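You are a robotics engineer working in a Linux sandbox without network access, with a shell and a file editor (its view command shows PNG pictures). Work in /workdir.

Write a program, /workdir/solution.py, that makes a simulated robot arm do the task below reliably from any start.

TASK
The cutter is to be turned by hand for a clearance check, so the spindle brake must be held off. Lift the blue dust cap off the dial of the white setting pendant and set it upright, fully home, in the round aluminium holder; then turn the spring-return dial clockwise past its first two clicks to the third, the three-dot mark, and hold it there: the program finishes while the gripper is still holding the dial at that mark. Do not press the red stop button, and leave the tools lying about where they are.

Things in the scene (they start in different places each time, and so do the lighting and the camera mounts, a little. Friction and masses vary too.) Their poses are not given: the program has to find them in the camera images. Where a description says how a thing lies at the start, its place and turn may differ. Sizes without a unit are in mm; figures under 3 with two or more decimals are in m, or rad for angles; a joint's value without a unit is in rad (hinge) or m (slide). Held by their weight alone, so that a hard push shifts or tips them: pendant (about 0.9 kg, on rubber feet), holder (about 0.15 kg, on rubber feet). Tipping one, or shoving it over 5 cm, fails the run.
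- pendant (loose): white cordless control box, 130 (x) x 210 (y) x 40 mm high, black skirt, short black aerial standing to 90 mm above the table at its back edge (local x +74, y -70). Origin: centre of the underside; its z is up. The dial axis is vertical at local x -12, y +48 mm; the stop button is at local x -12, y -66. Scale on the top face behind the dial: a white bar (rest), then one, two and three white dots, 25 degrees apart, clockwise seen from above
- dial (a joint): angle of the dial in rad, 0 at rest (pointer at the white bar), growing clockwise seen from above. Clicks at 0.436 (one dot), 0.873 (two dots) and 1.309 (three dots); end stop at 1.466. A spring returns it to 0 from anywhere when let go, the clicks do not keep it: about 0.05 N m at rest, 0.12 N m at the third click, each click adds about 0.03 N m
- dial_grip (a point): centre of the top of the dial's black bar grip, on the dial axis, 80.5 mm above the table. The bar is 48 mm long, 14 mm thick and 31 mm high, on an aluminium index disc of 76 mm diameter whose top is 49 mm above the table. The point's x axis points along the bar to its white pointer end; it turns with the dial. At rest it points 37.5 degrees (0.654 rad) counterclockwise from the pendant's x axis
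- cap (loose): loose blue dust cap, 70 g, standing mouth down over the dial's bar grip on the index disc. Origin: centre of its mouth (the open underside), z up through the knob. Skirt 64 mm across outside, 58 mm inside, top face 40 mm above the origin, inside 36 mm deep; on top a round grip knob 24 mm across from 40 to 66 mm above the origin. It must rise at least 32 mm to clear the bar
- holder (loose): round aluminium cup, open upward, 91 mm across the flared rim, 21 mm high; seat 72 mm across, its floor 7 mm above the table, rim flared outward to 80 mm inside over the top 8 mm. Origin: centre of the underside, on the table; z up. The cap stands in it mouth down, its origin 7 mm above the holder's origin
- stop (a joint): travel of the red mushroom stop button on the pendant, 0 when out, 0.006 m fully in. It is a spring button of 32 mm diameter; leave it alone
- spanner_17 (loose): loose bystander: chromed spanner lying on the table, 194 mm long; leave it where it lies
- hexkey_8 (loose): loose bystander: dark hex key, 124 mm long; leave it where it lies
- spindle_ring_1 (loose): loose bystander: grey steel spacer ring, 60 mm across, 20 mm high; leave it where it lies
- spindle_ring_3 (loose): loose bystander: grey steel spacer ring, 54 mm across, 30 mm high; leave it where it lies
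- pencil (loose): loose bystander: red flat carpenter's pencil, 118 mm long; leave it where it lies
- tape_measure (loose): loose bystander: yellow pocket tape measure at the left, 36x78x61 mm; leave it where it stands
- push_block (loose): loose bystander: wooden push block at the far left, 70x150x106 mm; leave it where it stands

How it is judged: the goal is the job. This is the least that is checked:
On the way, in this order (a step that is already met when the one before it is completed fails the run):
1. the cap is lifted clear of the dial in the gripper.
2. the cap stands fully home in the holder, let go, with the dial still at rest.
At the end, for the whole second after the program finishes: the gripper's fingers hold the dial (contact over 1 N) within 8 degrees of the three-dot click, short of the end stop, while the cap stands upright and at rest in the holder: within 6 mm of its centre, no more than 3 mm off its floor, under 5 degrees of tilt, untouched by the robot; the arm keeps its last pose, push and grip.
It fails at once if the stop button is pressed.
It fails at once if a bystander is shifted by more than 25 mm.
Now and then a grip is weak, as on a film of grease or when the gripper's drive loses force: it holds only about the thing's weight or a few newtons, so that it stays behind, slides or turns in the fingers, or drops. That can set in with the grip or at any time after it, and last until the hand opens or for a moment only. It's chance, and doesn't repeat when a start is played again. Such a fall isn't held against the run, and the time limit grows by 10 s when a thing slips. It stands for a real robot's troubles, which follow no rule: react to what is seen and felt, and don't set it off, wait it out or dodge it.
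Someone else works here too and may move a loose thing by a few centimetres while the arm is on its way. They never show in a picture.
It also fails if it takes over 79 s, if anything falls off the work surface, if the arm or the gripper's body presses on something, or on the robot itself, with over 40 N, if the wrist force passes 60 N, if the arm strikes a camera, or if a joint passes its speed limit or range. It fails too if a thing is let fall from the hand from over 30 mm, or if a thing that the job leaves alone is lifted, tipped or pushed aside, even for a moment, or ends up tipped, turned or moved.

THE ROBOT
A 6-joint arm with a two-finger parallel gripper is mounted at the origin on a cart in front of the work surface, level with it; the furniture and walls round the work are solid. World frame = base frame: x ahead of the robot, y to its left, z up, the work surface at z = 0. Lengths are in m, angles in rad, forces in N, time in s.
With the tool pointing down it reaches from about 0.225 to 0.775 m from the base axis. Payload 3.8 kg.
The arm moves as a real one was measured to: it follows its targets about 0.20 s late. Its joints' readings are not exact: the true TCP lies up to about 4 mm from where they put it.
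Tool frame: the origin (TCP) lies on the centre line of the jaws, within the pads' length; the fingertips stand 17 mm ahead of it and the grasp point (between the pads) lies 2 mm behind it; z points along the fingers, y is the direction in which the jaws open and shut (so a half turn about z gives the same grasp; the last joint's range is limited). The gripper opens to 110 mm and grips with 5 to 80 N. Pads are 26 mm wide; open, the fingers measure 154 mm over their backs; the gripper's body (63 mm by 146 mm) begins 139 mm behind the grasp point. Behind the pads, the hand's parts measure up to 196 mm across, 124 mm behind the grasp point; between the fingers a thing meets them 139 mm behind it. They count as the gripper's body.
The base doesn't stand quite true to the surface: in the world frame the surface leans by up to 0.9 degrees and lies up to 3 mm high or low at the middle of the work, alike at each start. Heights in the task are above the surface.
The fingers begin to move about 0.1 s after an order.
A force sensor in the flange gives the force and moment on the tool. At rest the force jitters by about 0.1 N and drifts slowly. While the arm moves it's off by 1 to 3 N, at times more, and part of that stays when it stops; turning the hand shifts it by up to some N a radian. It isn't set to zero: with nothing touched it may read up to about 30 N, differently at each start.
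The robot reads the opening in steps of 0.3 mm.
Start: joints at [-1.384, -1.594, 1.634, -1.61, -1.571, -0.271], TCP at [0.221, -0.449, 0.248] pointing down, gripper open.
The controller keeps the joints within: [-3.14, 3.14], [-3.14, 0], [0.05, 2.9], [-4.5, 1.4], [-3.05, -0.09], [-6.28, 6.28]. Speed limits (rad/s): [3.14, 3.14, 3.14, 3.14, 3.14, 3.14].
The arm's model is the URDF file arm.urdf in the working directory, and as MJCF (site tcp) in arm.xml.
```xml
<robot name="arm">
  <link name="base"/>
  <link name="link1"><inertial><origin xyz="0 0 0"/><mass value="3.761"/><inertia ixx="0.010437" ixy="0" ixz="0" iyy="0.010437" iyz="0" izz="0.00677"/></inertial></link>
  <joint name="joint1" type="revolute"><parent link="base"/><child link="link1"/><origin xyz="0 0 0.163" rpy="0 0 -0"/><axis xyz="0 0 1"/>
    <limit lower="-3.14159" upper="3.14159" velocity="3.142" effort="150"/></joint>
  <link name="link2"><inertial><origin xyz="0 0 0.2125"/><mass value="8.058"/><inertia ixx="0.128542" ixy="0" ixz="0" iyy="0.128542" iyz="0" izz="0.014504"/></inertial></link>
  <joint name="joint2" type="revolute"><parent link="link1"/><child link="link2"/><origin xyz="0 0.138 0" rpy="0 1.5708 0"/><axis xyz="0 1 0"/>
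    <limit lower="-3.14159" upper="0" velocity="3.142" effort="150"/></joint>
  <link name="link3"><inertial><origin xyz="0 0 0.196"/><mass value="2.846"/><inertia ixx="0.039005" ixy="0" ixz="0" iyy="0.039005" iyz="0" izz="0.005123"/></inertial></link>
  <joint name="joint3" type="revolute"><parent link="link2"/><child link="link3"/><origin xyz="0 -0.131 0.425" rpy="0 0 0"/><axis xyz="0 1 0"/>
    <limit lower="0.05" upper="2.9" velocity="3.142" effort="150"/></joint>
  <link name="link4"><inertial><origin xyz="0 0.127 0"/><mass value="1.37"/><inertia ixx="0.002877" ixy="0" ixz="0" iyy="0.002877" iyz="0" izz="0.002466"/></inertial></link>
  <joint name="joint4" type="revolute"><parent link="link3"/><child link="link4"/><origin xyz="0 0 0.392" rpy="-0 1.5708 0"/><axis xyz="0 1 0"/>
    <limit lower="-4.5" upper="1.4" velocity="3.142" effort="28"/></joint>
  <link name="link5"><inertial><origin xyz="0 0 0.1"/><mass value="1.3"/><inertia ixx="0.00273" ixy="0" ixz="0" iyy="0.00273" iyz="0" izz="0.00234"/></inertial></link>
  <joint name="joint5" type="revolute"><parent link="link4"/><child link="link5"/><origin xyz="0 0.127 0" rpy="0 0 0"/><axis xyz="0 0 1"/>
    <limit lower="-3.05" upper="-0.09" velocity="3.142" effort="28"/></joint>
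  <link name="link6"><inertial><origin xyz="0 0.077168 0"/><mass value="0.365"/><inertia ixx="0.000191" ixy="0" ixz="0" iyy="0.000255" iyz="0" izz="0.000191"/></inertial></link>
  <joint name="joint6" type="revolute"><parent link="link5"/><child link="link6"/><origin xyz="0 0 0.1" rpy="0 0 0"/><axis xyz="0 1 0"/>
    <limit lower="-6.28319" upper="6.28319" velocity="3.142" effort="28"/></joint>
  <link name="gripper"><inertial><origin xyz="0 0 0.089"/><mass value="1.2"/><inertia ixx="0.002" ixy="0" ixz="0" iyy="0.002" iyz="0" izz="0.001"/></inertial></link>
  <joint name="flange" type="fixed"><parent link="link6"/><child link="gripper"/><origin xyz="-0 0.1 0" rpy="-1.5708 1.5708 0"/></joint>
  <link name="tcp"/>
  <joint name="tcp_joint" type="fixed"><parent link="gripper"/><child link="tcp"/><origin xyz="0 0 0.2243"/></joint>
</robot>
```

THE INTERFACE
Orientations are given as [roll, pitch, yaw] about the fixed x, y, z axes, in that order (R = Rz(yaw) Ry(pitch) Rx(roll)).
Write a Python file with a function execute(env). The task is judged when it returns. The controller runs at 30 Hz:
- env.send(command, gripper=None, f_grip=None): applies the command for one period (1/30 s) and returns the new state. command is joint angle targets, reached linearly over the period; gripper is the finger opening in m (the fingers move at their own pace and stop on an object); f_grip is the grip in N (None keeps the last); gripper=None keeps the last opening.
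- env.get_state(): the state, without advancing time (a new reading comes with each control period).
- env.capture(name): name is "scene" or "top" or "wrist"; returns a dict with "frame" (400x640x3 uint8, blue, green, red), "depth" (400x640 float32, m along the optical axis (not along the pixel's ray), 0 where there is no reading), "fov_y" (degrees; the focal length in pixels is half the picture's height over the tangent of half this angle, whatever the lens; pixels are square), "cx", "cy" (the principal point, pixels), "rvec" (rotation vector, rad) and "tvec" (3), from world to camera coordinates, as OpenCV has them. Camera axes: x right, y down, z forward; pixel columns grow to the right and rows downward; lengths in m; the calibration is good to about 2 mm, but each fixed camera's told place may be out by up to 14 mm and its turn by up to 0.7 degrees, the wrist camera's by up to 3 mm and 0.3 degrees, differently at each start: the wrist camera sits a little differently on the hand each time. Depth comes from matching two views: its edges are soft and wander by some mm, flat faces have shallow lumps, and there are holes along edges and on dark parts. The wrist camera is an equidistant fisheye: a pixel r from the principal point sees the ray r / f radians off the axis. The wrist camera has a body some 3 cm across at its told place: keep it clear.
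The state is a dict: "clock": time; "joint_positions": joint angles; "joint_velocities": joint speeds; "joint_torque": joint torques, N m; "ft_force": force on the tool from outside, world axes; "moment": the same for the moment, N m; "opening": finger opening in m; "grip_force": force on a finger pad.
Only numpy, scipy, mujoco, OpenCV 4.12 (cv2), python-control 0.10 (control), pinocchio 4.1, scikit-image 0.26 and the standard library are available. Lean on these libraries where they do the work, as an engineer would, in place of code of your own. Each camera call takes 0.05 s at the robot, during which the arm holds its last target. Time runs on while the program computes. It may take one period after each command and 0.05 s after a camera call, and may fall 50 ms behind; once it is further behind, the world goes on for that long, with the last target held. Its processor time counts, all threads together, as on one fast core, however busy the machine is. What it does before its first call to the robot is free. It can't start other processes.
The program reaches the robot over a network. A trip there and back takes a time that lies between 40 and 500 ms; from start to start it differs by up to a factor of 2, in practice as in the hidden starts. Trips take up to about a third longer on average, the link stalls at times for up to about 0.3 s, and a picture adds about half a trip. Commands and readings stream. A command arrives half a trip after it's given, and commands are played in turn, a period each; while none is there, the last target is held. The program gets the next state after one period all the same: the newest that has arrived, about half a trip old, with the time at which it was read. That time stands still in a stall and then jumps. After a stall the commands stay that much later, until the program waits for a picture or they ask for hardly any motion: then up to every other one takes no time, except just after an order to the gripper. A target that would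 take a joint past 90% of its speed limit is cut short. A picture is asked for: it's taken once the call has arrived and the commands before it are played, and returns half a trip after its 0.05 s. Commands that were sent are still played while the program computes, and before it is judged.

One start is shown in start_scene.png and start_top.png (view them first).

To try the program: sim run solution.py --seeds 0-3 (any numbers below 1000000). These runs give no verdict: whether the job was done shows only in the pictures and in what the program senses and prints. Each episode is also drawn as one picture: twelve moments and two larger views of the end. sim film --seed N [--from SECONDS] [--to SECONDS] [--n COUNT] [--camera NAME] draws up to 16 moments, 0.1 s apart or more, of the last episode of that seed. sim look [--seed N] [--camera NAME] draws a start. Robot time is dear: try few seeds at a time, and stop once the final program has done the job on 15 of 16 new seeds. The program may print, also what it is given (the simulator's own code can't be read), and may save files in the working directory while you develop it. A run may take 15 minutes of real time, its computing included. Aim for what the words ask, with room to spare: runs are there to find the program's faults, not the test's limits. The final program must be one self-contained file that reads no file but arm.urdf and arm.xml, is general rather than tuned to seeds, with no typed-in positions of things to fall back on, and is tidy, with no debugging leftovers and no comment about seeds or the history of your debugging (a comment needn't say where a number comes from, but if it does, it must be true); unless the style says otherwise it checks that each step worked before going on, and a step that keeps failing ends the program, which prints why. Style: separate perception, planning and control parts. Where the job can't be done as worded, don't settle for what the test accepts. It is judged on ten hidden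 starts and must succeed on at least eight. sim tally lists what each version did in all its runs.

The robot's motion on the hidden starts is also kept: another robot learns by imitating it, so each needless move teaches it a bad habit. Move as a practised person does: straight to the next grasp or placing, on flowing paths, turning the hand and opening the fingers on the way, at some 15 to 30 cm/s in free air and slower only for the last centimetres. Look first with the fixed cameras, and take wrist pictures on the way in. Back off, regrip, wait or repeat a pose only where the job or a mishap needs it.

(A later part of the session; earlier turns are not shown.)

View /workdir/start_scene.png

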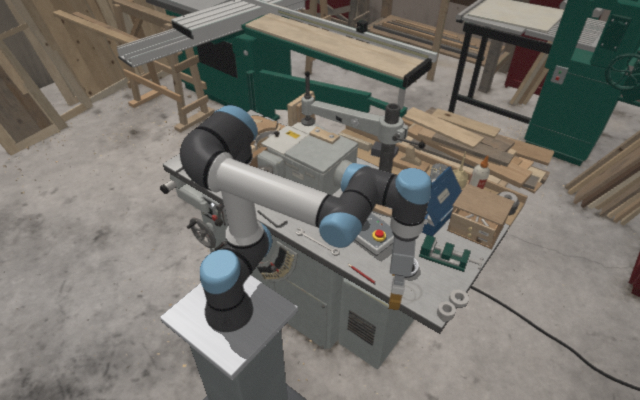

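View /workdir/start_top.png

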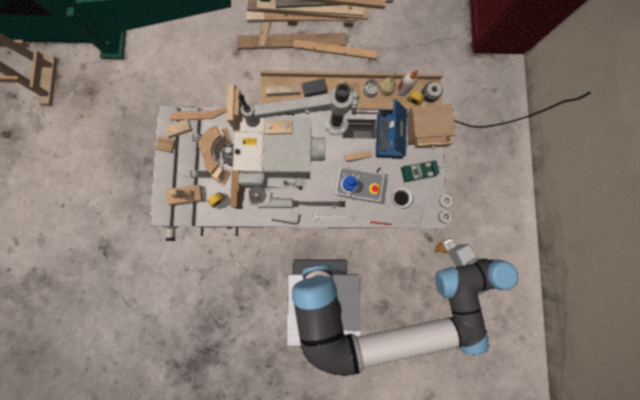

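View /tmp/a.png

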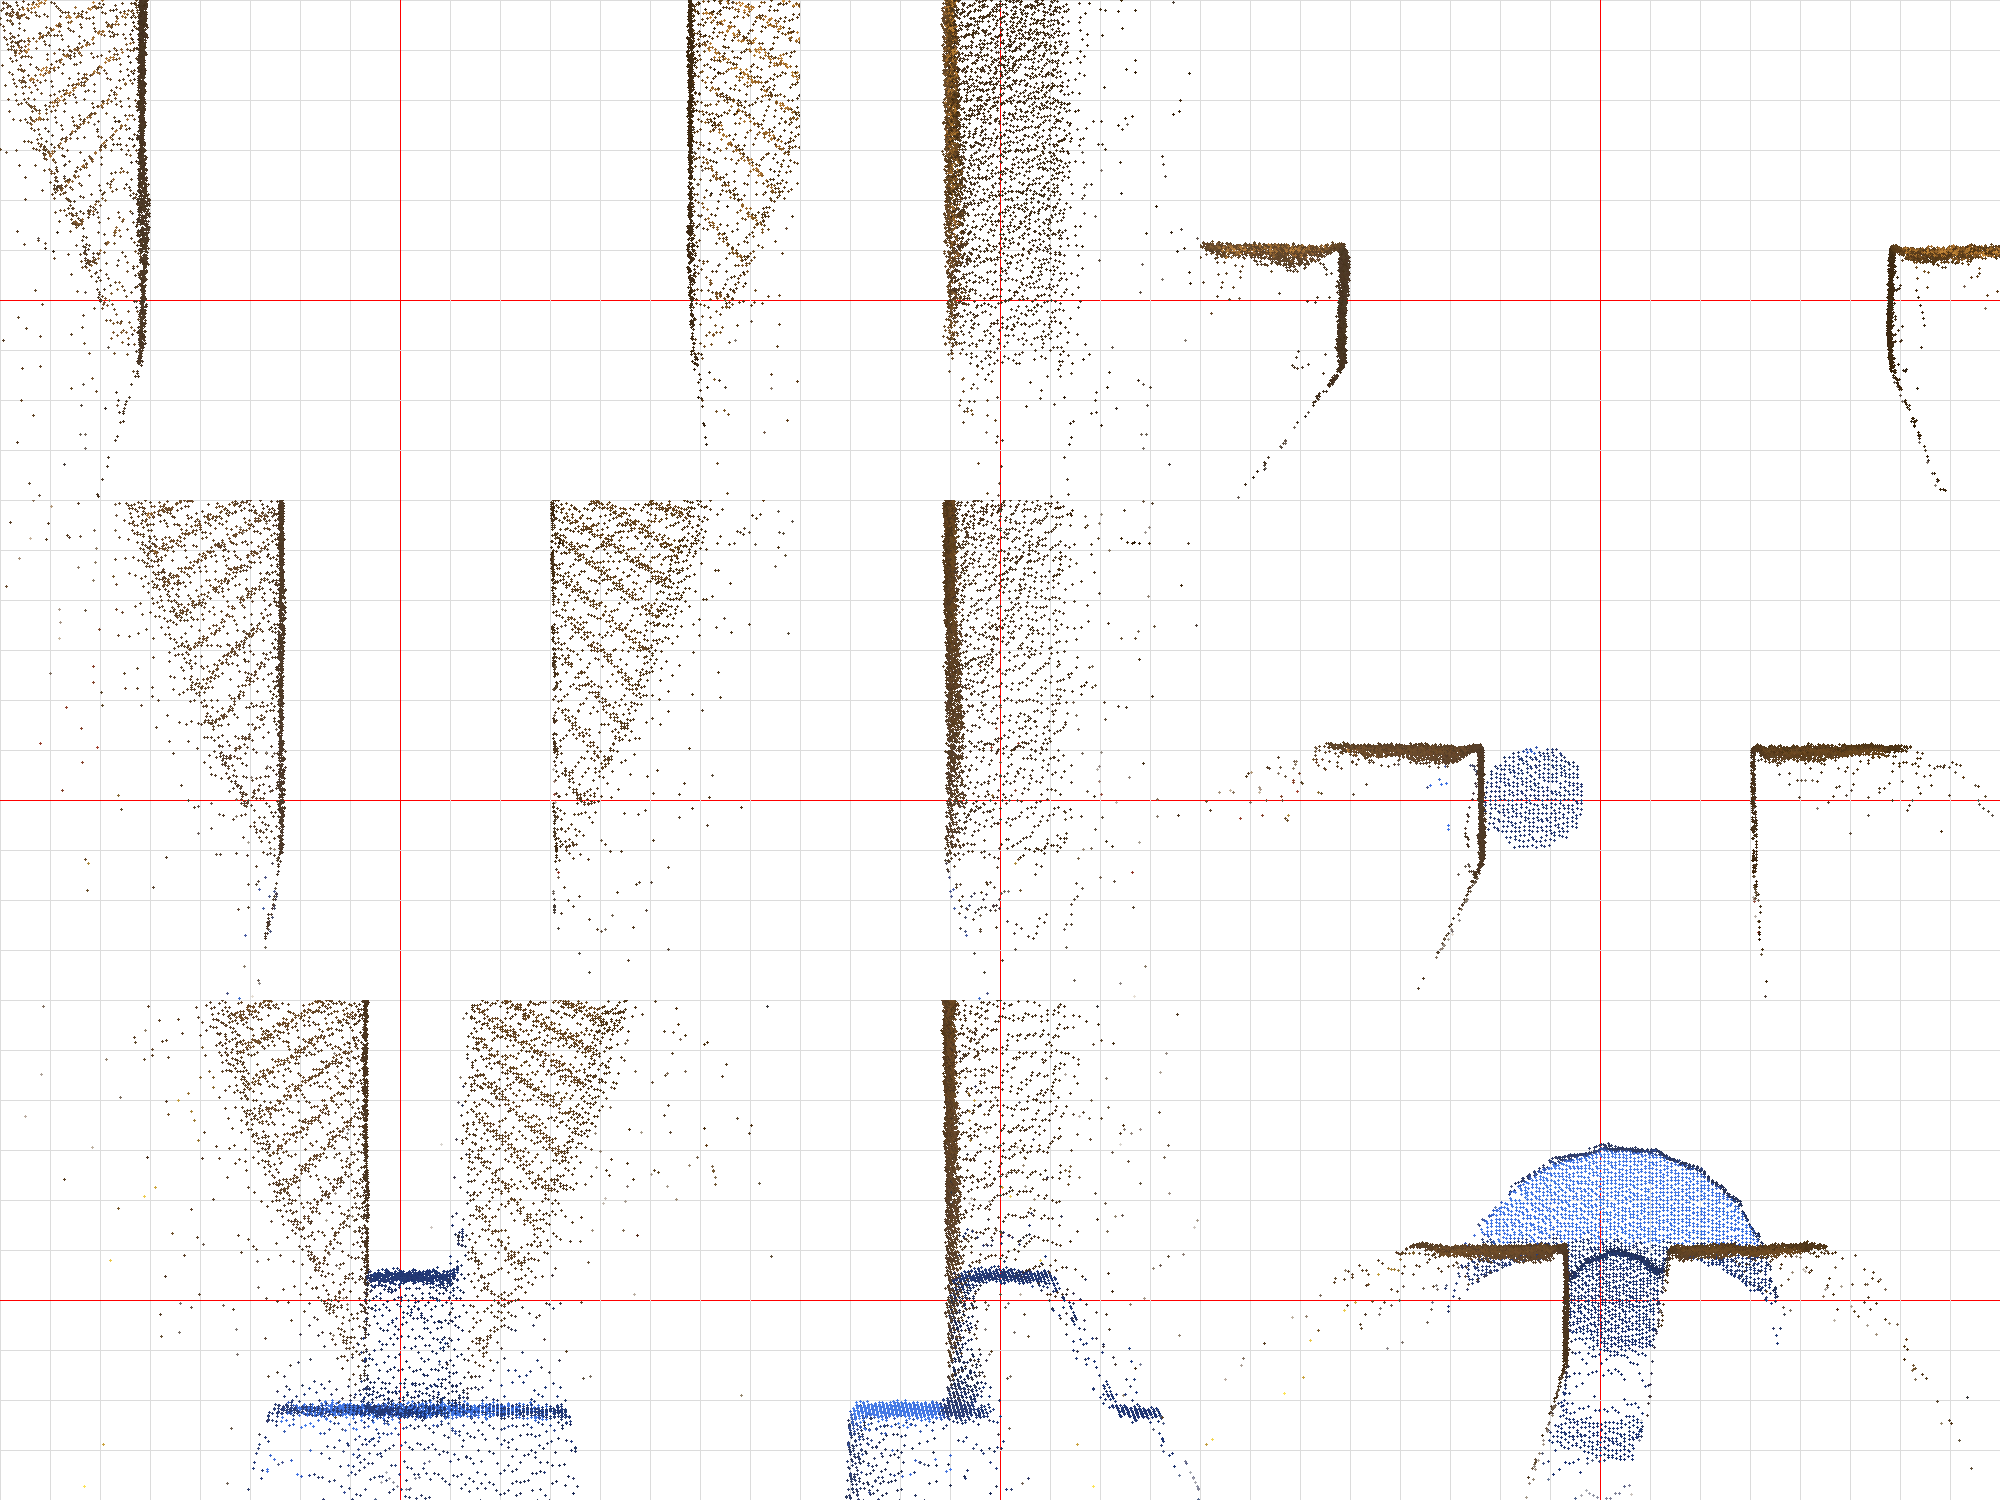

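```bash
cd /workdir; cat > dev/an3.py <<'E'
import sys;sys.path.insert(0,'dev')
from probe1 import *
np.set_printoptions(precision=4,suppress=True,linewidth=170)
log,caps=pickle.load(open('dev/data/p1.pkl','rb'))
c=caps[3][2];h=cv2.cvtColor(c['frame'],cv2.COLOR_BGR2HSV);P=cloud(c,1)
for n,(u,v) in dict(cap=(355,185),capsh=(345,215),box=(470,30),box2=(500,110),box3=(540,60),floor=(235,88),table=(290,100),finger=(280,260),red=(448,234),yel=(445,216),idx=(344,171),mark=(339,156),face=(400,200),disc=(365,170)).items(): print(n,h[v,u],c['frame'][v,u],P[v,u])
c=caps[0][2];h=cv2.cvtColor(c['frame'],cv2.COLOR_BGR2HSV)
for i in range(1,9):
    h=cv2.cvtColor(cv2.imread(f'pics/look_{i}.png'),cv2.COLOR_BGR2HSV)
    k=(h[...,0]>95)&(h[...,0]<130)&(h[...,1]>110)
    print(np.percentile(h[160:210,330:420][k[160:210,330:420]],[5,50,95],axis=0).ravel(),np.percentile(h[100:150,375:410][k[100:150,375:410]],[5,50,95],axis=0).ravel())
ims=[]
for j,z in((3,.047),(5,.047),(5,.056)):
    c=caps[j][2];f=200/np.tan(np.radians(c['fov_y'])/2)
    g=np.mgrid[.1:-.1:-.00033,.1:-.1:-.00033];W=np.stack([g[0]+.530,g[1]-.185,g[0]*0+z],-1)
    C=W@cv2.Rodrigues(c['rvec'])[0].T+c['tvec'];r=np.hypot(C[...,0],C[...,1]);k=f*np.arctan2(r,C[...,2])/r
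    im=cv2.remap(c['frame'],np.float32(C[...,0]*k+c['cx']),np.float32(C[...,1]*k+c['cy']),1)
    for r in(30,40,50,60,70):cv2.circle(im,(303,303),int(r*3.03),(0,255,0))
    ims.append(im)
cv2.imwrite('/tmp/a.png',np.hstack(ims))
E
python dev/an3.py
```

View /tmp/a.png

```text
cap [110 178 226] [226 121  68] [ 0.5505 -0.174   0.0946]
capsh [112 159 120] [120  65  45] [ 0.5208 -0.1755  0.0951]
box [ 5 18 85] [79 80 85] [ 0.7776 -0.2542  0.0223]
box2 [107 112 144] [144 109  81] [ 0.7021 -0.3337  0.0104]
box3 [106 144 110] [110  76  48] [ 0.7155 -0.2757  0.1576]
floor [ 0 22 57] [52 52 57] [ 0.602  -0.0135  0.0129]
table [ 16  15 214] [201 208 214] [ 0.6088 -0.0803  0.0054]
finger [ 16 180 102] [ 30  69 102] [ 0.5199 -0.1305  0.2333]
red [  1 193 234] [ 57  64 234] [ 0.5331 -0.2963  0.0684]
yel [ 27 154 251] [ 99 238 251] [ 0.5494 -0.2882  0.0593]
idx [  0 184 183] [ 51  52 183] [ 0.5553 -0.1644  0.0543]
mark [  0   0 254] [254 254 254] [ 0.5678 -0.1546  0.0467]
face [128   7 151] [151 147 148] [ 0.5466 -0.2347  0.0481]
disc [ 30   2 232] [230 232 232] [ 0.564  -0.1847  0.0543]
[109.  128.8 105.9 109.  179.  180.  111.  187.  189. ] [103. 115.  67. 104. 127.  87. 106. 145. 113.]
[110.   126.45 127.45 111.   185.   167.5  112.   193.55 180.55] [103. 114.  58. 105. 130.  76. 107. 151. 110.]
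[109.  122.6 160.  110.  162.  190.  111.4 171.  200. ] [104.7 116.   79.  106.  132.   87.  107.  149.  118. ]
[109.   126.15 141.   109.   182.   212.   111.   188.85 219.85] [104. 115.  72. 105. 135.  95. 107. 153. 112.]
[109.   128.25 140.   110.   174.5  206.   111.   182.75 215.  ] [104.   114.    68.05 105.   133.    91.   107.   151.   108.  ]
[110. 121. 138. 111. 147. 182. 112. 154. 186.] [106. 111.  83. 107. 114.  93. 108. 121.  99.]
[110.  128.  136.7 111.  184.  185.  112.  193.  194. ] [104. 116.  60. 106. 136.  78. 107. 157.  97.]
[109.  126.4 144.6 110.  176.  194.  111.2 183.  202. ] [103. 114.  67. 105. 131.  90. 107. 151. 117.]
```

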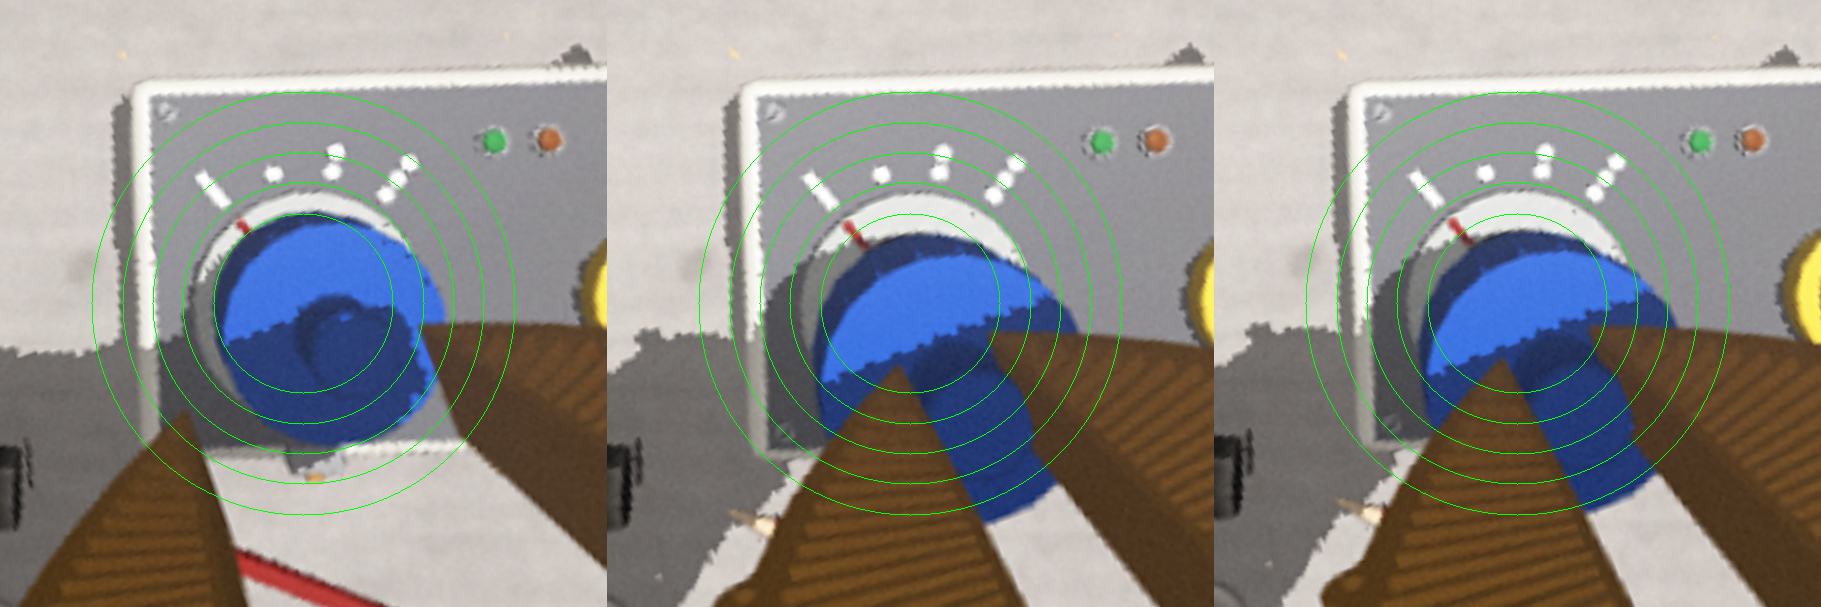

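```bash
cd /workdir; cat > solution.py <<'E'
"""Move the dust cap from the pendant's dial to its holder, then hold the dial at three dots.

The file has four parts: perception (pictures to poses), planning (poses to hand paths),
control (paths to joint commands) and the job itself. Lengths are in m, angles in rad.
"""
from dataclasses import dataclass
from functools import lru_cache

import cv2
import mujoco
import numpy as np
from scipy import ndimage
from scipy.optimize import least_squares
from scipy.spatial.transform import Rotation

UP = np.array([0.0, 0.0, 1.0])

# The things. A profile is a (radius, height) outline, turned about the thing's axis.
CAP_RADIUS, CAP_FACE, CAP_HEIGHT, KNOB_RADIUS = 0.032, 0.040, 0.066, 0.012
CAP_PROFILE = np.array([(0, CAP_HEIGHT), (KNOB_RADIUS, CAP_HEIGHT), (KNOB_RADIUS, CAP_FACE),
                        (CAP_RADIUS, CAP_FACE), (CAP_RADIUS, 0)])
HOLDER_FLOOR, HOLDER_HEIGHT, HOLDER_RADIUS = 0.007, 0.021, 0.0455
HOLDER_PROFILE = np.array([(0, HOLDER_FLOOR), (0.036, HOLDER_FLOOR), (0.036, 0.013),
                           (0.040, HOLDER_HEIGHT), (HOLDER_RADIUS, HOLDER_HEIGHT),
                           (HOLDER_RADIUS, 0.017)])
PENDANT_HEIGHT, DISC_HEIGHT, BAR_HEIGHT = 0.040, 0.049, 0.0805
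BAR_LENGTH, BAR_THICKNESS = 0.048, 0.014
DIAL_TO_BUTTON = 0.114
POINTER_AT_REST = 0.654
CLICK = 0.4363
DIAL_GOAL = 3 * CLICK

# The robot.
PERIOD = 1 / 30
REACH = (0.225, 0.775)
FINGERTIP, PAD_HALF_WIDTH = 0.017, 0.013


class JobError(Exception):
    """A step cannot be done."""


@dataclass(frozen=True)
class Pose:
    p: np.ndarray
    R: Rotation

    def __mul__(self, other):
        return Pose(self.p + self.R.apply(other.p), self.R * other.R)

    def inv(self):
        return Pose(-self.R.inv().apply(self.p), self.R.inv())

    def local(self, points):
        return (points - self.p) @ self.R.as_matrix()

    def shifted(self, offset):
        return Pose(self.p + offset, self.R)

    @property
    def axis(self):
        return self.R.apply(UP)

    @property
    def tilt(self):
        return np.arccos(np.clip(self.axis[2], -1, 1))


@dataclass(frozen=True)
class Dial:
    p: np.ndarray      # centre of the index disc's top
    rest: float        # world heading of the scale's white bar
    angle: float       # clockwise from rest


def wrap(angle):
    return (angle + np.pi) % (2 * np.pi) - np.pi


def heading(vector):
    return np.arctan2(vector[1], vector[0])


def level_distance(a, b):
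    return np.linalg.norm((a - b)[..., :2], axis=-1)


def about_z(angle):
    return Rotation.from_rotvec(angle * UP)


def turn_between(a, b):
    """The shortest rotation that takes direction a to direction b."""
    return Rotation.align_vectors([b], [a])[0]


# ---------------------------------------------------------------------------- perception

@lru_cache(maxsize=4)
def pixel_rays(shape, focal, cx, cy, fisheye):
    """Each pixel's ray in camera axes, scaled to unit depth."""
    v, u = np.indices(shape, dtype=np.float32)
    x, y = (u - cx) / focal, (v - cy) / focal
    if fisheye:
        off_axis = np.maximum(np.hypot(x, y), 1e-6)
        stretch = np.tan(np.minimum(off_axis, 1.5)) / off_axis
        x, y = x * stretch, y * stretch
    return np.dstack([x, y, np.ones_like(x)]).astype(np.float32)


def told_camera_pose(picture):
    return Pose(np.ravel(picture["tvec"]), Rotation.from_rotvec(np.ravel(picture["rvec"]))).inv()


class View:
    """A picture as coloured world points. A wrist view also knows the hand's pose."""

    def __init__(self, picture, camera, hand=None):
        self.camera, self.hand, self.fisheye = camera, hand, hand is not None
        self.frame, depth = picture["frame"], picture["depth"]
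        self.focal = float(depth.shape[0] / 2 / np.tan(np.radians(picture["fov_y"]) / 2))
        self.centre = float(picture["cx"]), float(picture["cy"])
        rays = pixel_rays(depth.shape, self.focal, *self.centre, self.fisheye)
        valid = depth > 0
        if self.fisheye:
            # Soft depth edges leave points hanging between a near and a far surface.
            spread = cv2.morphologyEx(depth, cv2.MORPH_GRADIENT,
                                      cv2.getStructuringElement(cv2.MORPH_CROSS, (3, 3)))
            valid &= spread < 0.04 * depth
        world = cv2.transform(rays * depth[..., None], np.c_[camera.R.as_matrix(), camera.p])
        index = np.flatnonzero(valid)
        self.points = world.reshape(-1, 3).take(index, axis=0)
        self.hsv = cv2.cvtColor(self.frame, cv2.COLOR_BGR2HSV).reshape(-1, 3).take(index, axis=0)

    def coloured(self, low_hue, high_hue, min_saturation):
        hue = (self.hsv[:, 0].astype(np.int16) - low_hue) % 180
        return self.points[(hue <= high_hue - low_hue) & (self.hsv[:, 1] >= min_saturation)]

    def around(self, centre, half_width):
        x, y = self.points[:, 0], self.points[:, 1]
        return self.points[(abs(x - centre[0]) < half_width) & (abs(y - centre[1]) < half_width)]

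    def sample(self, grid):
        """The picture's colours (blue, green, red) at a 2-D grid of world points."""
        x, y, z = np.moveaxis(self.camera.local(grid), -1, 0)
        radius = np.maximum(np.hypot(x, y), 1e-9)
        scale = self.focal * (np.arctan2(radius, z) / radius if self.fisheye else 1 / z)
        return cv2.remap(self.frame, np.float32(x * scale + self.centre[0]),
                         np.float32(y * scale + self.centre[1]),
                         cv2.INTER_LINEAR).astype(np.float32)


class WristCamera:
    """Makes wrist views, with the told mount corrected by where the fingers appear."""

    def __init__(self, picture, hand, opening):
        self.told_mount = hand.inv() * told_camera_pose(picture)
        fingers = View(picture, self.told_mount, hand).coloured(8, 25, 100)
        x, y, z = fingers[(fingers[:, 2] > -0.05) & (fingers[:, 2] < 0)].T
        beyond_pad = abs(y) - opening / 2
        flanks = x[(beyond_pad > 0.008) & (beyond_pad < 0.02)]
        pads = [y[(abs(x) < 0.006) & (abs(beyond_pad) < 0.007) & (side * y > 0)]
                for side in (-1, 1)]
        error = np.zeros(3)
        if min(len(flanks), *map(len, pads)) >= 20:
            error[0] = np.median(flanks) + PAD_HALF_WIDTH
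            error[1] = (np.median(pads[0]) + np.median(pads[1])) / 2
        self.mount = self.told_mount.shifted(-error)

    def view(self, picture):
        hand = told_camera_pose(picture) * self.told_mount.inv()
        return View(picture, hand * self.mount, hand)


def clusters(points, cell, min_points):
    """Groups of points that touch when seen from above."""
    points = points[np.hypot(points[:, 0], points[:, 1]) < REACH[1] + 0.1]
    if len(points) < min_points:
        return []
    cells = tuple(((points[:, :2] - points[:, :2].min(axis=0)) / cell).astype(int).T)
    grid = np.zeros([c.max() + 1 for c in cells], bool)
    grid[cells] = True
    labels = ndimage.label(grid, np.ones((3, 3)))[0][cells]
    return [points[labels == k] for k in np.flatnonzero(np.bincount(labels) >= min_points)]


def thinned(points, count):
    return points[::len(points) // count + 1].astype(float)


def commonest(values, width=0.002):
    """The middle of the fullest narrow band of values."""
    ordered = np.sort(values)
    ends = np.searchsorted(ordered, ordered + 2 * width)
    first = np.argmax(ends - np.arange(len(ordered)))
    return float(np.median(ordered[first:ends[first]]))


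def profile_distance(local, profile):
    """Signed distance of points from a surface of revolution about z."""
    start, step = profile[:-1], np.diff(profile, axis=0)
    dr = np.hypot(local[:, 0], local[:, 1])[:, None] - start[:, 0]
    dz = local[:, 2:] - start[:, 1]
    along = np.clip((dr * step[:, 0] + dz * step[:, 1]) / (step ** 2).sum(axis=1), 0, 1)
    distance = np.hypot(dr - along * step[:, 0], dz - along * step[:, 1])
    nearest = np.arange(len(local)), distance.argmin(axis=1)
    return np.copysign(distance[nearest], (dz * step[:, 0] - dr * step[:, 1])[nearest])


def fit_profile(points, profile, guess, may_tilt):
    """Fit a round thing to points; returns its pose and the share of points that agree."""
    local = guess.local(points)

    def change(x):
        return Pose(x[:3], Rotation.from_rotvec([*x[3:], 0] if may_tilt else [0, 0, 0]))

    def misfit(x):
        return 1000 * profile_distance(change(x).local(local), profile)

    x = np.zeros(5 if may_tilt else 3)
    for loss in ("soft_l1", "cauchy"):
        fit = least_squares(misfit, x, loss=loss, x_scale=[0.01, 0.01, 0.01, 0.3, 0.3][:len(x)],
                            ftol=1e-3, max_nfev=15)
        x = fit.x
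    return guess * change(x), np.mean(abs(fit.fun) < 2.0)


def cap_clusters(view, min_points):
    blue = view.coloured(108, 118, 115)
    return [c for c in clusters(blue[(blue[:, 2] > -0.03) & (blue[:, 2] < 0.3)], 0.008, min_points)
            if 0.03 < np.ptp(c[:, :2], axis=0).max() < 0.11]


def spot_pendant(view):
    """The dial, roughly, from the blue cap and the red button in an overview."""
    red = view.coloured(-8, 8, 120)
    buttons = clusters(red[(red[:, 2] > 0.025) & (red[:, 2] < 0.1)], 0.008, 10)
    pairs = [(np.median(cap, axis=0), np.median(button, axis=0))
             for cap in cap_clusters(view, 40) for button in buttons]
    pairs = [(abs(level_distance(*pair) - DIAL_TO_BUTTON), *pair) for pair in pairs]
    misfit, cap, button = min(pairs, key=lambda pair: pair[0], default=(np.inf, None, None))
    if misfit > 0.025:
        return None
    return Dial(np.array([*cap[:2], DISC_HEIGHT]),
                heading(cap - button) - np.pi / 2 + POINTER_AT_REST, 0.0)


def spot_holder(view):
    """The holder, roughly, as a low dark disc with light all round it in an overview."""
    cell = 0.004
    x, y = np.mgrid[REACH[0]:REACH[1]:cell, -REACH[1]:REACH[1]:cell]
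    grid = np.dstack([x, y, np.full_like(x, HOLDER_FLOOR)])
    brightness = view.sample(grid).max(axis=2)
    radius = np.hypot(*np.mgrid[-12:13, -12:13]) * cell
    seat = cv2.dilate(brightness, np.uint8(radius < 0.022))
    rim = cv2.erode(brightness, np.uint8(abs(radius - 0.044) < cell / 2))
    contrast = rim / (seat + 10)
    peaks = (contrast == cv2.dilate(contrast, np.ones((15, 15)))) & (contrast > 1.0)
    for place in grid[peaks][np.argsort(-contrast[peaks])]:
        patch = view.around(place, 0.035)
        if len(patch) > 10 and abs(np.median(patch[:, 2])) < 0.04:
            return place - HOLDER_FLOOR * UP
    return None


def find_cap(view, expected, within):
    """The cap's pose, however it lies, if it shows within some distance of a place."""
    def distance(cluster):
        return level_distance(cluster.mean(axis=0), expected.p)

    for cluster in sorted(cap_clusters(view, 80), key=distance):
        if distance(cluster) > within:
            break
        points, middle = thinned(cluster, 500), cluster.mean(axis=0)
        guess = Pose(middle - CAP_FACE * expected.axis, expected.R)
        cap, agreement = fit_profile(points, CAP_PROFILE, guess, True)
        if agreement < 0.85 or cap.tilt > expected.tilt + 0.3:
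            turns = [Rotation.identity(), Rotation.from_euler("y", np.pi)]
            turns += [Rotation.from_euler("yz", [tilt, k * np.pi / 3])
                      for tilt in (1.3, 2.1) for k in range(6)]
            guesses = [Pose(middle - 0.015 * UP - R.apply(0.03 * UP), R) for R in turns]
            fits = [fit_profile(thinned(points, 150), CAP_PROFILE, g, True) for g in guesses]
            cap, agreement = fit_profile(points, CAP_PROFILE, max(fits, key=lambda f: f[1])[0], True)
        if agreement > 0.6:
            return cap
    return None


def find_holder(view, expected, within):
    """The holder's origin, if enough of it shows within some distance of a place."""
    cell, half_width = 0.002, within + 0.05
    points = view.around(expected, half_width)
    low = points[abs(points[:, 2] - expected[2]) < 0.015, 2]
    if len(low) < 200:
        return None
    table = commonest(low)
    height = points[:, 2] - table
    cells = ((points[:, :2] - expected[:2] + half_width) / cell).astype(int)
    size = int(2 * half_width / cell) + 2
    radius = np.hypot(*np.mgrid[-27:28, -27:28]) * cell

    def votes(level, kernel):
        grid = np.zeros((size, size), np.float32)
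        grid[tuple(cells[abs(height - level) < 0.0035].T)] = 1
        return cv2.filter2D(grid, -1, np.float32(kernel), borderType=cv2.BORDER_CONSTANT)

    on_rim = abs(radius - 0.042) < 0.004
    rim = votes(HOLDER_HEIGHT - 0.001, 1.0 * on_rim - (radius < 0.035) - (abs(radius - 0.051) < 0.003))
    score = rim + 0.2 * votes(HOLDER_FLOOR, radius < 0.036) - votes(0, radius < 0.042)
    best = np.unravel_index(score.argmax(), score.shape)
    if rim[best] < 0.12 * on_rim.sum():
        return None
    guess = np.array([*(expected[:2] - half_width + (np.array(best) + 0.5) * cell), table])
    points = points[(level_distance(points, guess) < 0.048) & (height > 0.004) & (height < 0.025)]
    holder, agreement = fit_profile(thinned(points, 900), HOLDER_PROFILE,
                                    Pose(guess, Rotation.identity()), False)
    return holder.p if agreement > 0.6 else None


def read_dial(view, centre):
    """The dial at a known centre, read from its red index line and the white scale."""
    angles = np.radians(np.arange(0, 360, 0.5))

    def rings(radii, height):
        outward = np.c_[np.cos(angles), np.sin(angles), np.zeros_like(angles)]
        return centre + (height - DISC_HEIGHT) * UP + radii[:, None, None] * outward

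    radii = np.arange(0.041, 0.061, 0.001)
    white = view.sample(rings(radii, PENDANT_HEIGHT)).min(axis=2)
    ground = ndimage.grey_opening(white, size=(1, 31), mode="wrap")
    marks = np.minimum((white - ground) / (ground + 20), 0.5)
    spots = [(0, r) for r in (0.043, 0.047, 0.051)]
    spots += [(k, 0.044 + 0.007 * j) for k in (1, 2, 3) for j in range(k)]
    grid = rings(radii, 0) - centre
    pattern = sum(np.exp(-(level_distance(grid, about_z(-k * CLICK).apply([r, 0, 0])) / 0.003) ** 2)
                  for k, r in spots)
    match = np.fft.irfft(np.fft.rfft(marks) * np.fft.rfft(pattern).conj()).sum(axis=0) / pattern.sum()

    blue, green, red = np.moveaxis(view.sample(rings(np.arange(0.028, 0.036, 0.001), DISC_HEIGHT)), 2, 0)
    redness = np.maximum(red - green - 2 * abs(green - blue), 0) / (red + 20)
    line = ndimage.gaussian_filter1d(redness.mean(axis=0), 4, mode="wrap")
    if match.max() < 0.1 or line.max() < 0.08:
        return None
    rest = angles[match.argmax()]
    return Dial(centre, wrap(rest), wrap(rest - angles[line.argmax()]))


def find_dial(view, expected, within):
    """The uncovered dial, if the whole top of its bar shows near the expected place."""
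    rise = BAR_HEIGHT - DISC_HEIGHT
    points = view.around(expected.p, within + BAR_LENGTH / 2)
    for bar in clusters(points[abs(points[:, 2] - expected.p[2] - rise) < 0.005], 0.003, 80):
        middle, sides, _ = cv2.minAreaRect(np.float32(bar[:, :2]))
        if abs(max(sides) - BAR_LENGTH) < 0.006 and abs(min(sides) - BAR_THICKNESS) < 0.005:
            return read_dial(view, np.array([*middle, np.median(bar[:, 2]) - rise]))
    return None


def is_seated(cap, holder):
    return (level_distance(cap.p, holder) < 0.005 and cap.tilt < np.radians(3.5)
            and abs(cap.p[2] - holder[2] - HOLDER_FLOOR) < 0.0025)


# ------------------------------------------------------------------------------ planning

FREE_SPEED, APPROACH_SPEED, SEATING_SPEED = 0.28, 0.13, 0.05
TURN_SPEED, DIAL_SPEED = 1.3, 1.0
RAMP = 0.45
OPENING = 0.052
LOOK_DISTANCE = 0.055
TIP_GAP = 0.006            # fingertips stay this far off the cap's face and the index disc
CARRY_HEIGHT = 0.105       # of the cap's mouth: above the dial's bar and the aerial


@dataclass(frozen=True)
class Stroke:
    """A straight shift and a turn, with the speed eased in and out."""
    start: float
    duration: float
    shift: np.ndarray
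    turn: np.ndarray

    def progress(self, time):
        ramp = min(RAMP, self.duration / 2)

        def covered(t):
            eased = np.clip(t, 0, ramp)
            return (eased - ramp / np.pi * np.sin(np.pi * eased / ramp)) / 2 + max(t - ramp, 0)

        t, cruise = time - self.start, self.duration - ramp
        return (covered(t) - covered(t - cruise)) / cruise


class Path:
    """Strokes that overlap in time, so that the hand flows from one into the next."""

    def __init__(self, start):
        self.start, self.end, self.strokes, self.duration = start, start, [], 0.0

    def to(self, goal, speed=FREE_SPEED, overlap=0.0, turn_speed=TURN_SPEED):
        shift, turn = goal.p - self.end.p, (goal.R * self.end.R.inv()).as_rotvec()
        cruise = max(np.linalg.norm(shift) / speed, np.linalg.norm(turn) / turn_speed)
        if cruise > 0.005:
            duration = cruise + min(RAMP, 0.2 + 1.5 * cruise)
            start = max(self.duration - min(overlap, duration), 0.0)
            self.strokes.append(Stroke(start, duration, shift, turn))
            self.end, self.duration = goal, start + duration
        return self

    def at(self, time):
        p, R = self.start.p, self.start.R
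        for stroke in self.strokes:
            share = stroke.progress(time)
            p, R = p + share * stroke.shift, Rotation.from_rotvec(share * stroke.turn) * R
        return Pose(p, R)


def pointing_down(position, yaw):
    return Pose(position, Rotation.from_euler("xz", [np.pi, yaw]))


def backed_off(pose, distance=LOOK_DISTANCE):
    return pose.shifted(-distance * pose.axis)


def lift_and_cross(start, goal):
    """Straight up out of whatever is round the fingers or the cap, then over to the goal."""
    rise = max(goal.p[2] - start.p[2], 0.0)
    return Path(start).to(start.shifted(rise * UP)).to(goal, overlap=0.3)


def dial_grasp(dial):
    """Pads on the bar's flanks, with the wrist camera over the pointer's end."""
    return pointing_down(dial.p + (TIP_GAP + FINGERTIP) * UP, dial.rest - dial.angle + np.pi)


def survey_pose(place, hand):
    """High enough, and far enough back, that the fingers hide nothing round a place."""
    yaw = heading(hand.R.apply([1, 0, 0]))
    return pointing_down(np.array([*place[:2], 0.22]) + about_z(yaw).apply([0.06, 0, 0]), yaw)


def inside_hand(points, hand, opening, margin):
    """Which points lie in an envelope of the fingers, the gripper's body and the camera."""
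    x, y, z = hand.local(points).T
    finger_back = opening / 2 + np.minimum(0.003 + 0.38 * (FINGERTIP - z), 0.045)
    fingers = (abs(x) < PAD_HALF_WIDTH + margin) & (abs(y) < finger_back + margin)
    body = (z < margin - 0.11) & (abs(x) < 0.035 + margin) & (abs(y) < 0.1 + margin)
    camera = (z < margin - 0.18) & (abs(x + 0.03) < 0.07 + margin) & (abs(y) < 0.06 + margin)
    return (fingers & (z < FINGERTIP)) | body | camera


def obstacles(view, cap, opening):
    """What a wrist view shows besides the hand and the cap."""
    points = thinned(view.points[(view.points[:, 2] > -0.01) & (view.points[:, 2] < 0.4)], 15000)
    local = cap.local(points)
    on_cap = ((np.hypot(local[:, 0], local[:, 1]) < CAP_RADIUS + 0.005)
              & (local[:, 2] > -0.003) & (local[:, 2] < CAP_HEIGHT + 0.005))
    return points[~on_cap & ~inside_hand(points, view.hand, opening, 0.02)]


def clearest(poses, points, arm, opening=OPENING):
    """The first reachable pose that is clear of the points, else the least crowded."""
    crowded = []
    for pose in poses:
        if arm.can_reach(pose):
            hits = inside_hand(points, pose, opening, 0.006).sum()
            if hits < 3:
                return pose
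            crowded.append((hits, pose))
    if not crowded:
        raise JobError("the place is out of the arm's reach")
    return min(crowded, key=lambda pair: pair[0])[1]


def spun(pose, centre):
    """A pose, then the same turned further and further about a vertical axis."""
    turns = [about_z(np.radians(a)) for a in (0, 25, -25, 50, -50, 75, -75, 100, -100)]
    return [Pose(centre + turn.apply(pose.p - centre), turn * pose.R) for turn in turns]


def cap_grasps(cap, hand_rotation):
    """Grasps of the knob, best first. For a tipped cap the hand leans by about half its tilt,
    and leans the other way to stand it up."""
    def on_knob(R):
        slant = np.arccos(np.clip(-R.apply(UP) @ cap.axis, -1, 1))
        reach = FINGERTIP * np.cos(slant) + PAD_HALF_WIDTH * np.sin(slant)
        return Pose(cap.p + (CAP_FACE + TIP_GAP + reach) * cap.axis, R)

    level = pointing_down(cap.p, heading(hand_rotation.apply([1, 0, 0])))
    if cap.tilt < np.radians(25):
        lean = turn_between(UP, cap.axis) if cap.tilt > np.radians(4) else Rotation.identity()
        return [on_knob(lean * pose.R) for pose in spun(level, cap.p)]
    hinge = about_z(heading(cap.axis)).apply([0, 1, 0])
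    downs = sorted((pointing_down(cap.p, heading(cap.axis) + flip).R for flip in (0, np.pi)),
                   key=lambda R: (R * level.R.inv()).magnitude())
    return [on_knob(Rotation.from_rotvec(share * cap.tilt * hinge) * R)
            for share in (0.5, 0.35) for R in downs]


def seating_pose(hand, cap, holder):
    """The hand's pose that stands the cap, as it is held, on the holder's floor."""
    right = turn_between(cap.axis, UP) if cap.tilt > np.radians(2) else Rotation.identity()
    return Pose(holder + HOLDER_FLOOR * UP + right.apply(hand.p - cap.p), right * hand.R)


# ------------------------------------------------------------------------------- control

class Arm:
    """Kinematics from the arm's model."""
    LIMITS = np.array([(-3.14, 3.14), (-3.14, 0), (0.05, 2.9), (-4.5, 1.4), (-3.05, -0.09),
                       (-6.28, 6.28)])

    def __init__(self):
        self.model = mujoco.MjModel.from_xml_path("arm.xml")
        self.data = mujoco.MjData(self.model)
        self.tcp = self.data.site("tcp")
        self.joints = np.zeros(6)

    def forward(self, joints):
        self.data.qpos[:] = joints
        mujoco.mj_kinematics(self.model, self.data)
        return Pose(self.tcp.xpos.copy(), Rotation.from_matrix(self.tcp.xmat.reshape(3, 3)))

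    def inverse(self, goal):
        """Joints for a pose, on the branch of the last commanded joints; None if there are none."""
        joints, jacobian = self.joints.copy(), np.zeros((6, 6))
        for _ in range(30):
            pose = self.forward(joints)
            error = np.r_[goal.p - pose.p, (goal.R * pose.R.inv()).as_rotvec()]
            if np.linalg.norm(error) < 1e-5:
                inside = (joints > self.LIMITS[:, 0] + 0.05) & (joints < self.LIMITS[:, 1] - 0.05)
                return joints if inside.all() else None
            mujoco.mj_comPos(self.model, self.data)
            mujoco.mj_jacSite(self.model, self.data, jacobian[:3], jacobian[3:], self.tcp.id)
            step = np.linalg.lstsq(jacobian, error, rcond=1e-4)[0]
            joints += step / max(1.0, abs(step).max() / 0.4)
        return None

    def can_reach(self, pose):
        return self.inverse(pose) is not None


class Robot:
    """Plays paths, works the fingers and watches the senses."""
    BUMP_FORCE = 12.0
    LAG = 0.25

    def __init__(self, env, arm):
        self.env, self.arm = env, arm
        self.state = env.get_state()
        arm.joints = np.array(self.state["joint_positions"], float)
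        self.target = arm.forward(arm.joints)
        self.order = (None, None)
        self.grip = 0.0

    @property
    def measured(self):
        return self.arm.forward(self.state["joint_positions"])

    def step(self, pose):
        joints = self.arm.inverse(pose)
        if joints is None:
            raise JobError("the path leaves the arm's reach")
        self.state = self.env.send(joints, *self.order)
        self.arm.joints, self.target, self.order = joints, pose, (None, None)

    def wait(self, duration, until=lambda: False):
        """Hold the target; returns whether the condition came true in time."""
        for _ in range(round(duration / PERIOD)):
            self.step(self.target)
            if until():
                return True
        return False

    def follow(self, path, trouble=lambda: False):
        """Play a path. On trouble, ease to a stop along it and return False."""
        time, pace, troubled = 0.0, 1.0, False
        while time < path.duration and pace > 0:
            time += pace * PERIOD
            self.step(path.at(time))
            troubled = troubled or trouble()
            pace -= PERIOD / 0.25 if troubled else 0
        return not troubled

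    def approach(self, path, settle):
        """Play a path towards contact. On a bump, go back to where it was felt and return False."""
        free = self.state["ft_force"]
        for time in np.arange(PERIOD, path.duration + settle + PERIOD, PERIOD):
            self.step(path.at(time))
            if np.linalg.norm(self.state["ft_force"] - free) > self.BUMP_FORCE:
                felt = backed_off(self.measured, 0.001)
                start = self.target
                for share in (1 / 3, 2 / 3, 1):
                    self.step(start.shifted(share * (felt.p - start.p)))
                return False
        return True

    def open(self, opening=OPENING):
        """The fingers open while the arm does whatever comes next."""
        self.order = (opening, None)

    def close_on(self, width, force):
        """Close the fingers; returns whether they firmly hold something of that width."""
        self.order, self.grip = (0.0, force), force
        return self.wait(1.0, until=lambda: self.holds(width))

    def pinches(self, width):
        # The soft pads sink in, so the opening reads a few mm less than the width.
        return -0.007 < self.state["opening"] - width < 0.002

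    def holds(self, width):
        return self.pinches(width) and self.state["grip_force"] > 0.7 * self.grip

    def picture(self, camera):
        picture = self.env.capture(camera)
        self.state = self.env.get_state()
        return picture


# ------------------------------------------------------------------------------- the job

class Job:
    TRIES = 4
    CAP_GRIP, DIAL_GRIP = 25.0, 40.0
    SEARCH = 0.08              # how far from its last known place a thing is looked for
    DIAL_TOLERANCE = np.radians(3)

    def __init__(self, env):
        self.arm = Arm()
        self.robot = Robot(env, self.arm)
        self.camera = self.cap = self.holder = self.dial = self.scene = None

    def run(self):
        self.survey()
        self.retry("stand the cap in the holder", self.move_cap)
        self.retry("hold the dial at the three-dot mark", self.set_dial)

    def retry(self, purpose, step):
        """A step returns None when it has worked, or else what went wrong."""
        for _ in range(self.TRIES):
            problem = step()
            if problem is None:
                return
            print(f"{self.robot.state['clock']:.1f} s: {problem}")
        raise JobError(f"could not {purpose} in {self.TRIES} tries: {problem}")

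    def look(self):
        return self.camera.view(self.robot.picture("wrist"))

    def look_around(self, place):
        robot = self.robot
        robot.follow(lift_and_cross(robot.target, survey_pose(place, robot.target)))
        return self.look()

    def survey(self):
        """Find the things from above, and place them more exactly with the wrist camera."""
        for name in ("top", "top", "scene"):
            picture = self.robot.picture(name)
            view = View(picture, told_camera_pose(picture))
            self.dial = self.dial or spot_pendant(view)
            self.holder = spot_holder(view) if self.holder is None else self.holder
            if self.dial is not None and self.holder is not None:
                break
        else:
            raise JobError("the fixed cameras do not show both the capped pendant and the holder")
        picture = self.robot.picture("wrist")
        self.camera = WristCamera(picture, self.robot.target, self.robot.state["opening"])
        view = self.camera.view(picture)
        self.cap = Pose(self.dial.p, Rotation.identity())
        cap = find_cap(view, self.cap, self.SEARCH)
        if cap is not None and cap.tilt < np.radians(10):
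            self.cap = Pose(cap.p, self.cap.R)
        self.scene = obstacles(view, self.cap, self.robot.state["opening"])
        self.update_holder(view)

    def update_holder(self, view):
        holder = find_holder(view, self.holder, self.SEARCH)
        if holder is not None:
            self.holder = holder
        return holder is not None

    def update_cap(self, view, within):
        cap = find_cap(view, self.cap, within)
        if cap is not None:
            self.cap = cap
            self.scene = obstacles(view, cap, self.robot.state["opening"])
        return cap is not None

    def search_cap(self):
        """Open the hand and find the cap again, wherever it has got to."""
        self.robot.open()
        if self.update_cap(self.look_around(self.robot.measured.p), np.inf):
            return
        for name in ("top", "scene"):
            picture = self.robot.picture(name)
            for cluster in cap_clusters(View(picture, told_camera_pose(picture)), 30):
                if self.update_cap(self.look_around(cluster.mean(axis=0)), np.inf):
                    return
        for place in (self.dial.p, self.holder):
            if self.update_cap(self.look_around(place), np.inf):
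                return
        raise JobError("the cap is nowhere to be seen")

    def move_cap(self):
        problem = self.grasp_cap() or self.carry_cap() or self.seat_cap()
        if problem:
            self.search_cap()
            if is_seated(self.cap, self.holder):
                return None
        return problem

    def knob_grasp(self):
        return clearest(cap_grasps(self.cap, dial_grasp(self.dial).R), self.scene, self.arm)

    def grasp_cap(self):
        robot = self.robot
        robot.open()
        robot.follow(lift_and_cross(robot.target, backed_off(self.knob_grasp())))
        view = self.look()
        if not self.update_cap(view, self.SEARCH):
            return "the cap is not where it was"
        if abs(self.cap.p[2] - DISC_HEIGHT) < 0.015:
            self.dial = read_dial(view, self.cap.p) or self.dial
        self.update_holder(view)
        if not robot.approach(self.path_in(self.knob_grasp()), settle=0.1):
            return "the fingers bumped into something on the way to the cap"
        if not robot.close_on(2 * KNOB_RADIUS, self.CAP_GRIP):
            return "no firm grip on the cap's knob"
        return None

    def path_in(self, grasp):
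        """From the look pose to a grasp; a large correction is made before the fingers go down."""
        path = Path(self.robot.target)
        above = backed_off(grasp)
        if np.linalg.norm(above.p - path.end.p) > 0.008 or (above.R * path.end.R.inv()).magnitude() > 0.15:
            path.to(above)
        return path.to(grasp, APPROACH_SPEED, overlap=0.3)

    def carry_cap(self):
        robot = self.robot
        seat = clearest(spun(seating_pose(robot.target, self.cap, self.holder), self.holder),
                        self.scene, self.arm)
        in_hand = robot.target.inv() * self.cap
        path = lift_and_cross(robot.target, seat.shifted((CARRY_HEIGHT - HOLDER_FLOOR) * UP))
        kept = robot.follow(path, trouble=lambda: not robot.pinches(2 * KNOB_RADIUS))
        self.cap = robot.target * in_hand
        return None if kept else "the cap slipped out of the fingers"

    def seat_cap(self):
        robot = self.robot
        for _ in range(self.TRIES):
            view = self.look()
            seen = self.update_holder(view)
            if not seen:
                view = self.look_around(self.holder)
                seen = self.update_holder(view)
            if not (robot.pinches(2 * KNOB_RADIUS) and self.update_cap(view, 2 * self.SEARCH)):
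                return "the cap slipped out of the fingers"
            if not seen:
                continue
            seat = seating_pose(view.hand, self.cap, self.holder)
            above = seat.shifted((CARRY_HEIGHT - HOLDER_FLOOR) * UP)
            path = Path(robot.target)
            if level_distance(seat.p, robot.target.p) > 0.008:
                path.to(above)
            path.to(seat.shifted(0.018 * UP), overlap=0.3).to(seat, SEATING_SPEED, overlap=0.4)
            self.cap = seat * (view.hand.inv() * self.cap)
            if robot.approach(path, settle=robot.LAG) or robot.target.p[2] - seat.p[2] < 0.005:
                return self.release_cap()
            print(f"{robot.state['clock']:.1f} s: the cap met something above the holder's floor")
            robot.follow(Path(robot.target).to(above))
        raise JobError("the holder cannot be seen, or the cap does not go into it")

    def release_cap(self):
        self.robot.open()
        self.robot.wait(0.2)
        view = self.look()
        self.update_holder(view)
        if self.update_cap(view, self.SEARCH) and is_seated(self.cap, self.holder):
            return None
        return "the cap is not home in the holder"

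    def set_dial(self):
        problem = self.grasp_dial() or self.turn_dial()
        if problem:
            self.robot.open()
            self.robot.wait(0.3)
        return problem

    def grasp_dial(self):
        robot = self.robot
        robot.follow(lift_and_cross(robot.target, backed_off(dial_grasp(self.dial))))
        dial = (find_dial(self.look(), self.dial, self.SEARCH)
                or find_dial(self.look_around(self.dial.p), self.dial, 2 * self.SEARCH))
        if dial is None:
            return "the dial cannot be made out"
        self.dial = dial
        if not robot.approach(self.path_in(dial_grasp(dial)), settle=0.1):
            return "the fingers bumped into something on the way to the dial"
        if not robot.close_on(BAR_THICKNESS, self.DIAL_GRIP):
            return "no firm grip on the dial's bar"
        return None

    def turn_dial(self):
        robot = self.robot
        at_rest, missing = robot.target, DIAL_GOAL - self.dial.angle
        problem = "the dial does not follow the hand"
        for _ in range(self.TRIES):
            goal = Pose(robot.target.p, about_z(-missing) * robot.target.R)
            held = robot.follow(Path(robot.target).to(goal, turn_speed=DIAL_SPEED),
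                                trouble=lambda: not robot.holds(BAR_THICKNESS))
            robot.wait(robot.LAG)
            dial = read_dial(self.look(), self.dial.p)
            if not (held and robot.holds(BAR_THICKNESS)):
                problem = "the grip on the dial gave way"
                break
            if dial is None:
                problem = "the dial's scale cannot be read"
                break
            missing = DIAL_GOAL - dial.angle
            if abs(missing) < self.DIAL_TOLERANCE:
                print(f"done: the dial is held at {np.degrees(dial.angle):.1f} degrees")
                return None
            if abs(missing) > CLICK / 2:
                break
        robot.follow(Path(robot.target).to(at_rest, turn_speed=DIAL_SPEED))
        return problem


def execute(env):
    try:
        Job(env).run()
    except JobError as error:
        print(f"stopped: {error}")
E
cat > dev/offline1.py <<'E'
import sys,time,pickle;sys.path.insert(0,'.')
from solution import *
np.set_printoptions(precision=4,suppress=True,linewidth=170)
log,caps=pickle.load(open('dev/data/p1.pkl','rb'))
def T(f,*a):
    t=time.process_time();r=f(*a);print('   [%s %.0f ms]'%(f.__name__,1e3*(time.process_time()-t)),end='');return r
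c=caps[0][2];v=T(View,c,told_camera_pose(c));d=T(spot_pendant,v);h=T(spot_holder,v);print(d,h)
arm=Arm();cam=T(WristCamera,caps[1][2],arm.forward(caps[1][3]['joint_positions']),.1105);print(cam.mount.p-cam.told_mount.p)
cap=Pose(d.p,Rotation.identity())
for tag,n,c,s in caps[1:]:
    v=T(cam.view,c);k=T(find_cap,v,cap,1);hh=T(find_holder,v,h,.08);dd=T(read_dial,v,np.array([.5315,-.183,.055]));o=T(obstacles,v,k,s['opening'])
    print('\n',tag,k.p,np.degrees(k.tilt).round(1),v.hand.local(k.p),hh,dd and np.degrees([dd.rest,dd.angle]),o[:,2].max())
E
python dev/offline1.py
```

```text
   [View 13 ms]   [spot_pendant 4 ms]   [spot_holder 9 ms]Dial(p=array([ 0.5196, -0.1687,  0.049 ]), rest=np.float32(0.68745357), angle=0.0) [0.593 0.001 0.   ]
   [WristCamera 13 ms][-0.0036 -0.0033  0.    ]
   [view 5 ms]   [find_cap 15 ms]   [find_holder 20 ms]   [read_dial 8 ms]   [obstacles 3 ms]
 start [ 0.5307 -0.189   0.0548] 0.9 [0.096  0.3925 0.1933] None None 0.18074025213718414
   [view 5 ms]   [find_cap 12 ms]   [find_holder 23 ms]   [read_dial 9 ms]   [obstacles 6 ms]
 cap_moving [ 0.533  -0.1881  0.0549] 0.7 [-0.0081 -0.0143  0.1162] [ 0.6062 -0.0147  0.0062] [33.5  3.5] 0.20106269419193268
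   [view 6 ms]   [find_cap 18 ms]   [find_holder 19 ms]   [read_dial 8 ms]   [obstacles 4 ms]
 cap [ 0.5338 -0.1884  0.055 ] 0.9 [-0.0032 -0.0172  0.115 ] [ 0.606  -0.0149  0.0061] [33.5  3.5] 0.21200497448444366
   [view 6 ms]   [find_cap 13 ms]   [find_holder 20 ms]   [read_dial 8 ms]   [obstacles 4 ms]
 grip [ 0.5319 -0.185   0.055 ] 0.3 [-0.0016 -0.0003  0.0617] [ 0.606  -0.0152  0.0059] [33.5  3.5] 0.17238567769527435
   [view 6 ms]   [find_cap 14 ms]   [find_holder 18 ms]   [read_dial 8 ms]   [obstacles 4 ms]
 lift [ 0.5315 -0.1844  0.1044] 0.5 [-0.0014  0.0002  0.0617] [ 0.6063 -0.0152  0.0061] [33.5  4. ] 0.21056132018566132
   [view 5 ms]   [find_cap 14 ms]   [find_holder 21 ms]   [read_dial 8 ms]   [obstacles 5 ms]
 h_hi [0.5961 0.     0.1047] 0.5 [-0.0016  0.0002  0.0617] [ 0.6075 -0.0138  0.0065] None 0.17956048250198364
   [view 4 ms]   [find_cap 14 ms]   [find_holder 22 ms]   [read_dial 8 ms]   [obstacles 5 ms]
 h_lo [0.5963 0.0007 0.0489] 0.5 [-0.0015  0.0001  0.0617] [ 0.6075 -0.0138  0.0065] None 0.17085064947605133
   [view 6 ms]   [find_cap 14 ms]   [find_holder 20 ms]   [read_dial 8 ms]   [obstacles 4 ms]
 dial [ 0.5319 -0.184   0.1032] 0.4 [-0.0015 -0.0001  0.0616] [ 0.6064 -0.0153  0.0062] [33.5  4. ] 0.210065096616745
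```

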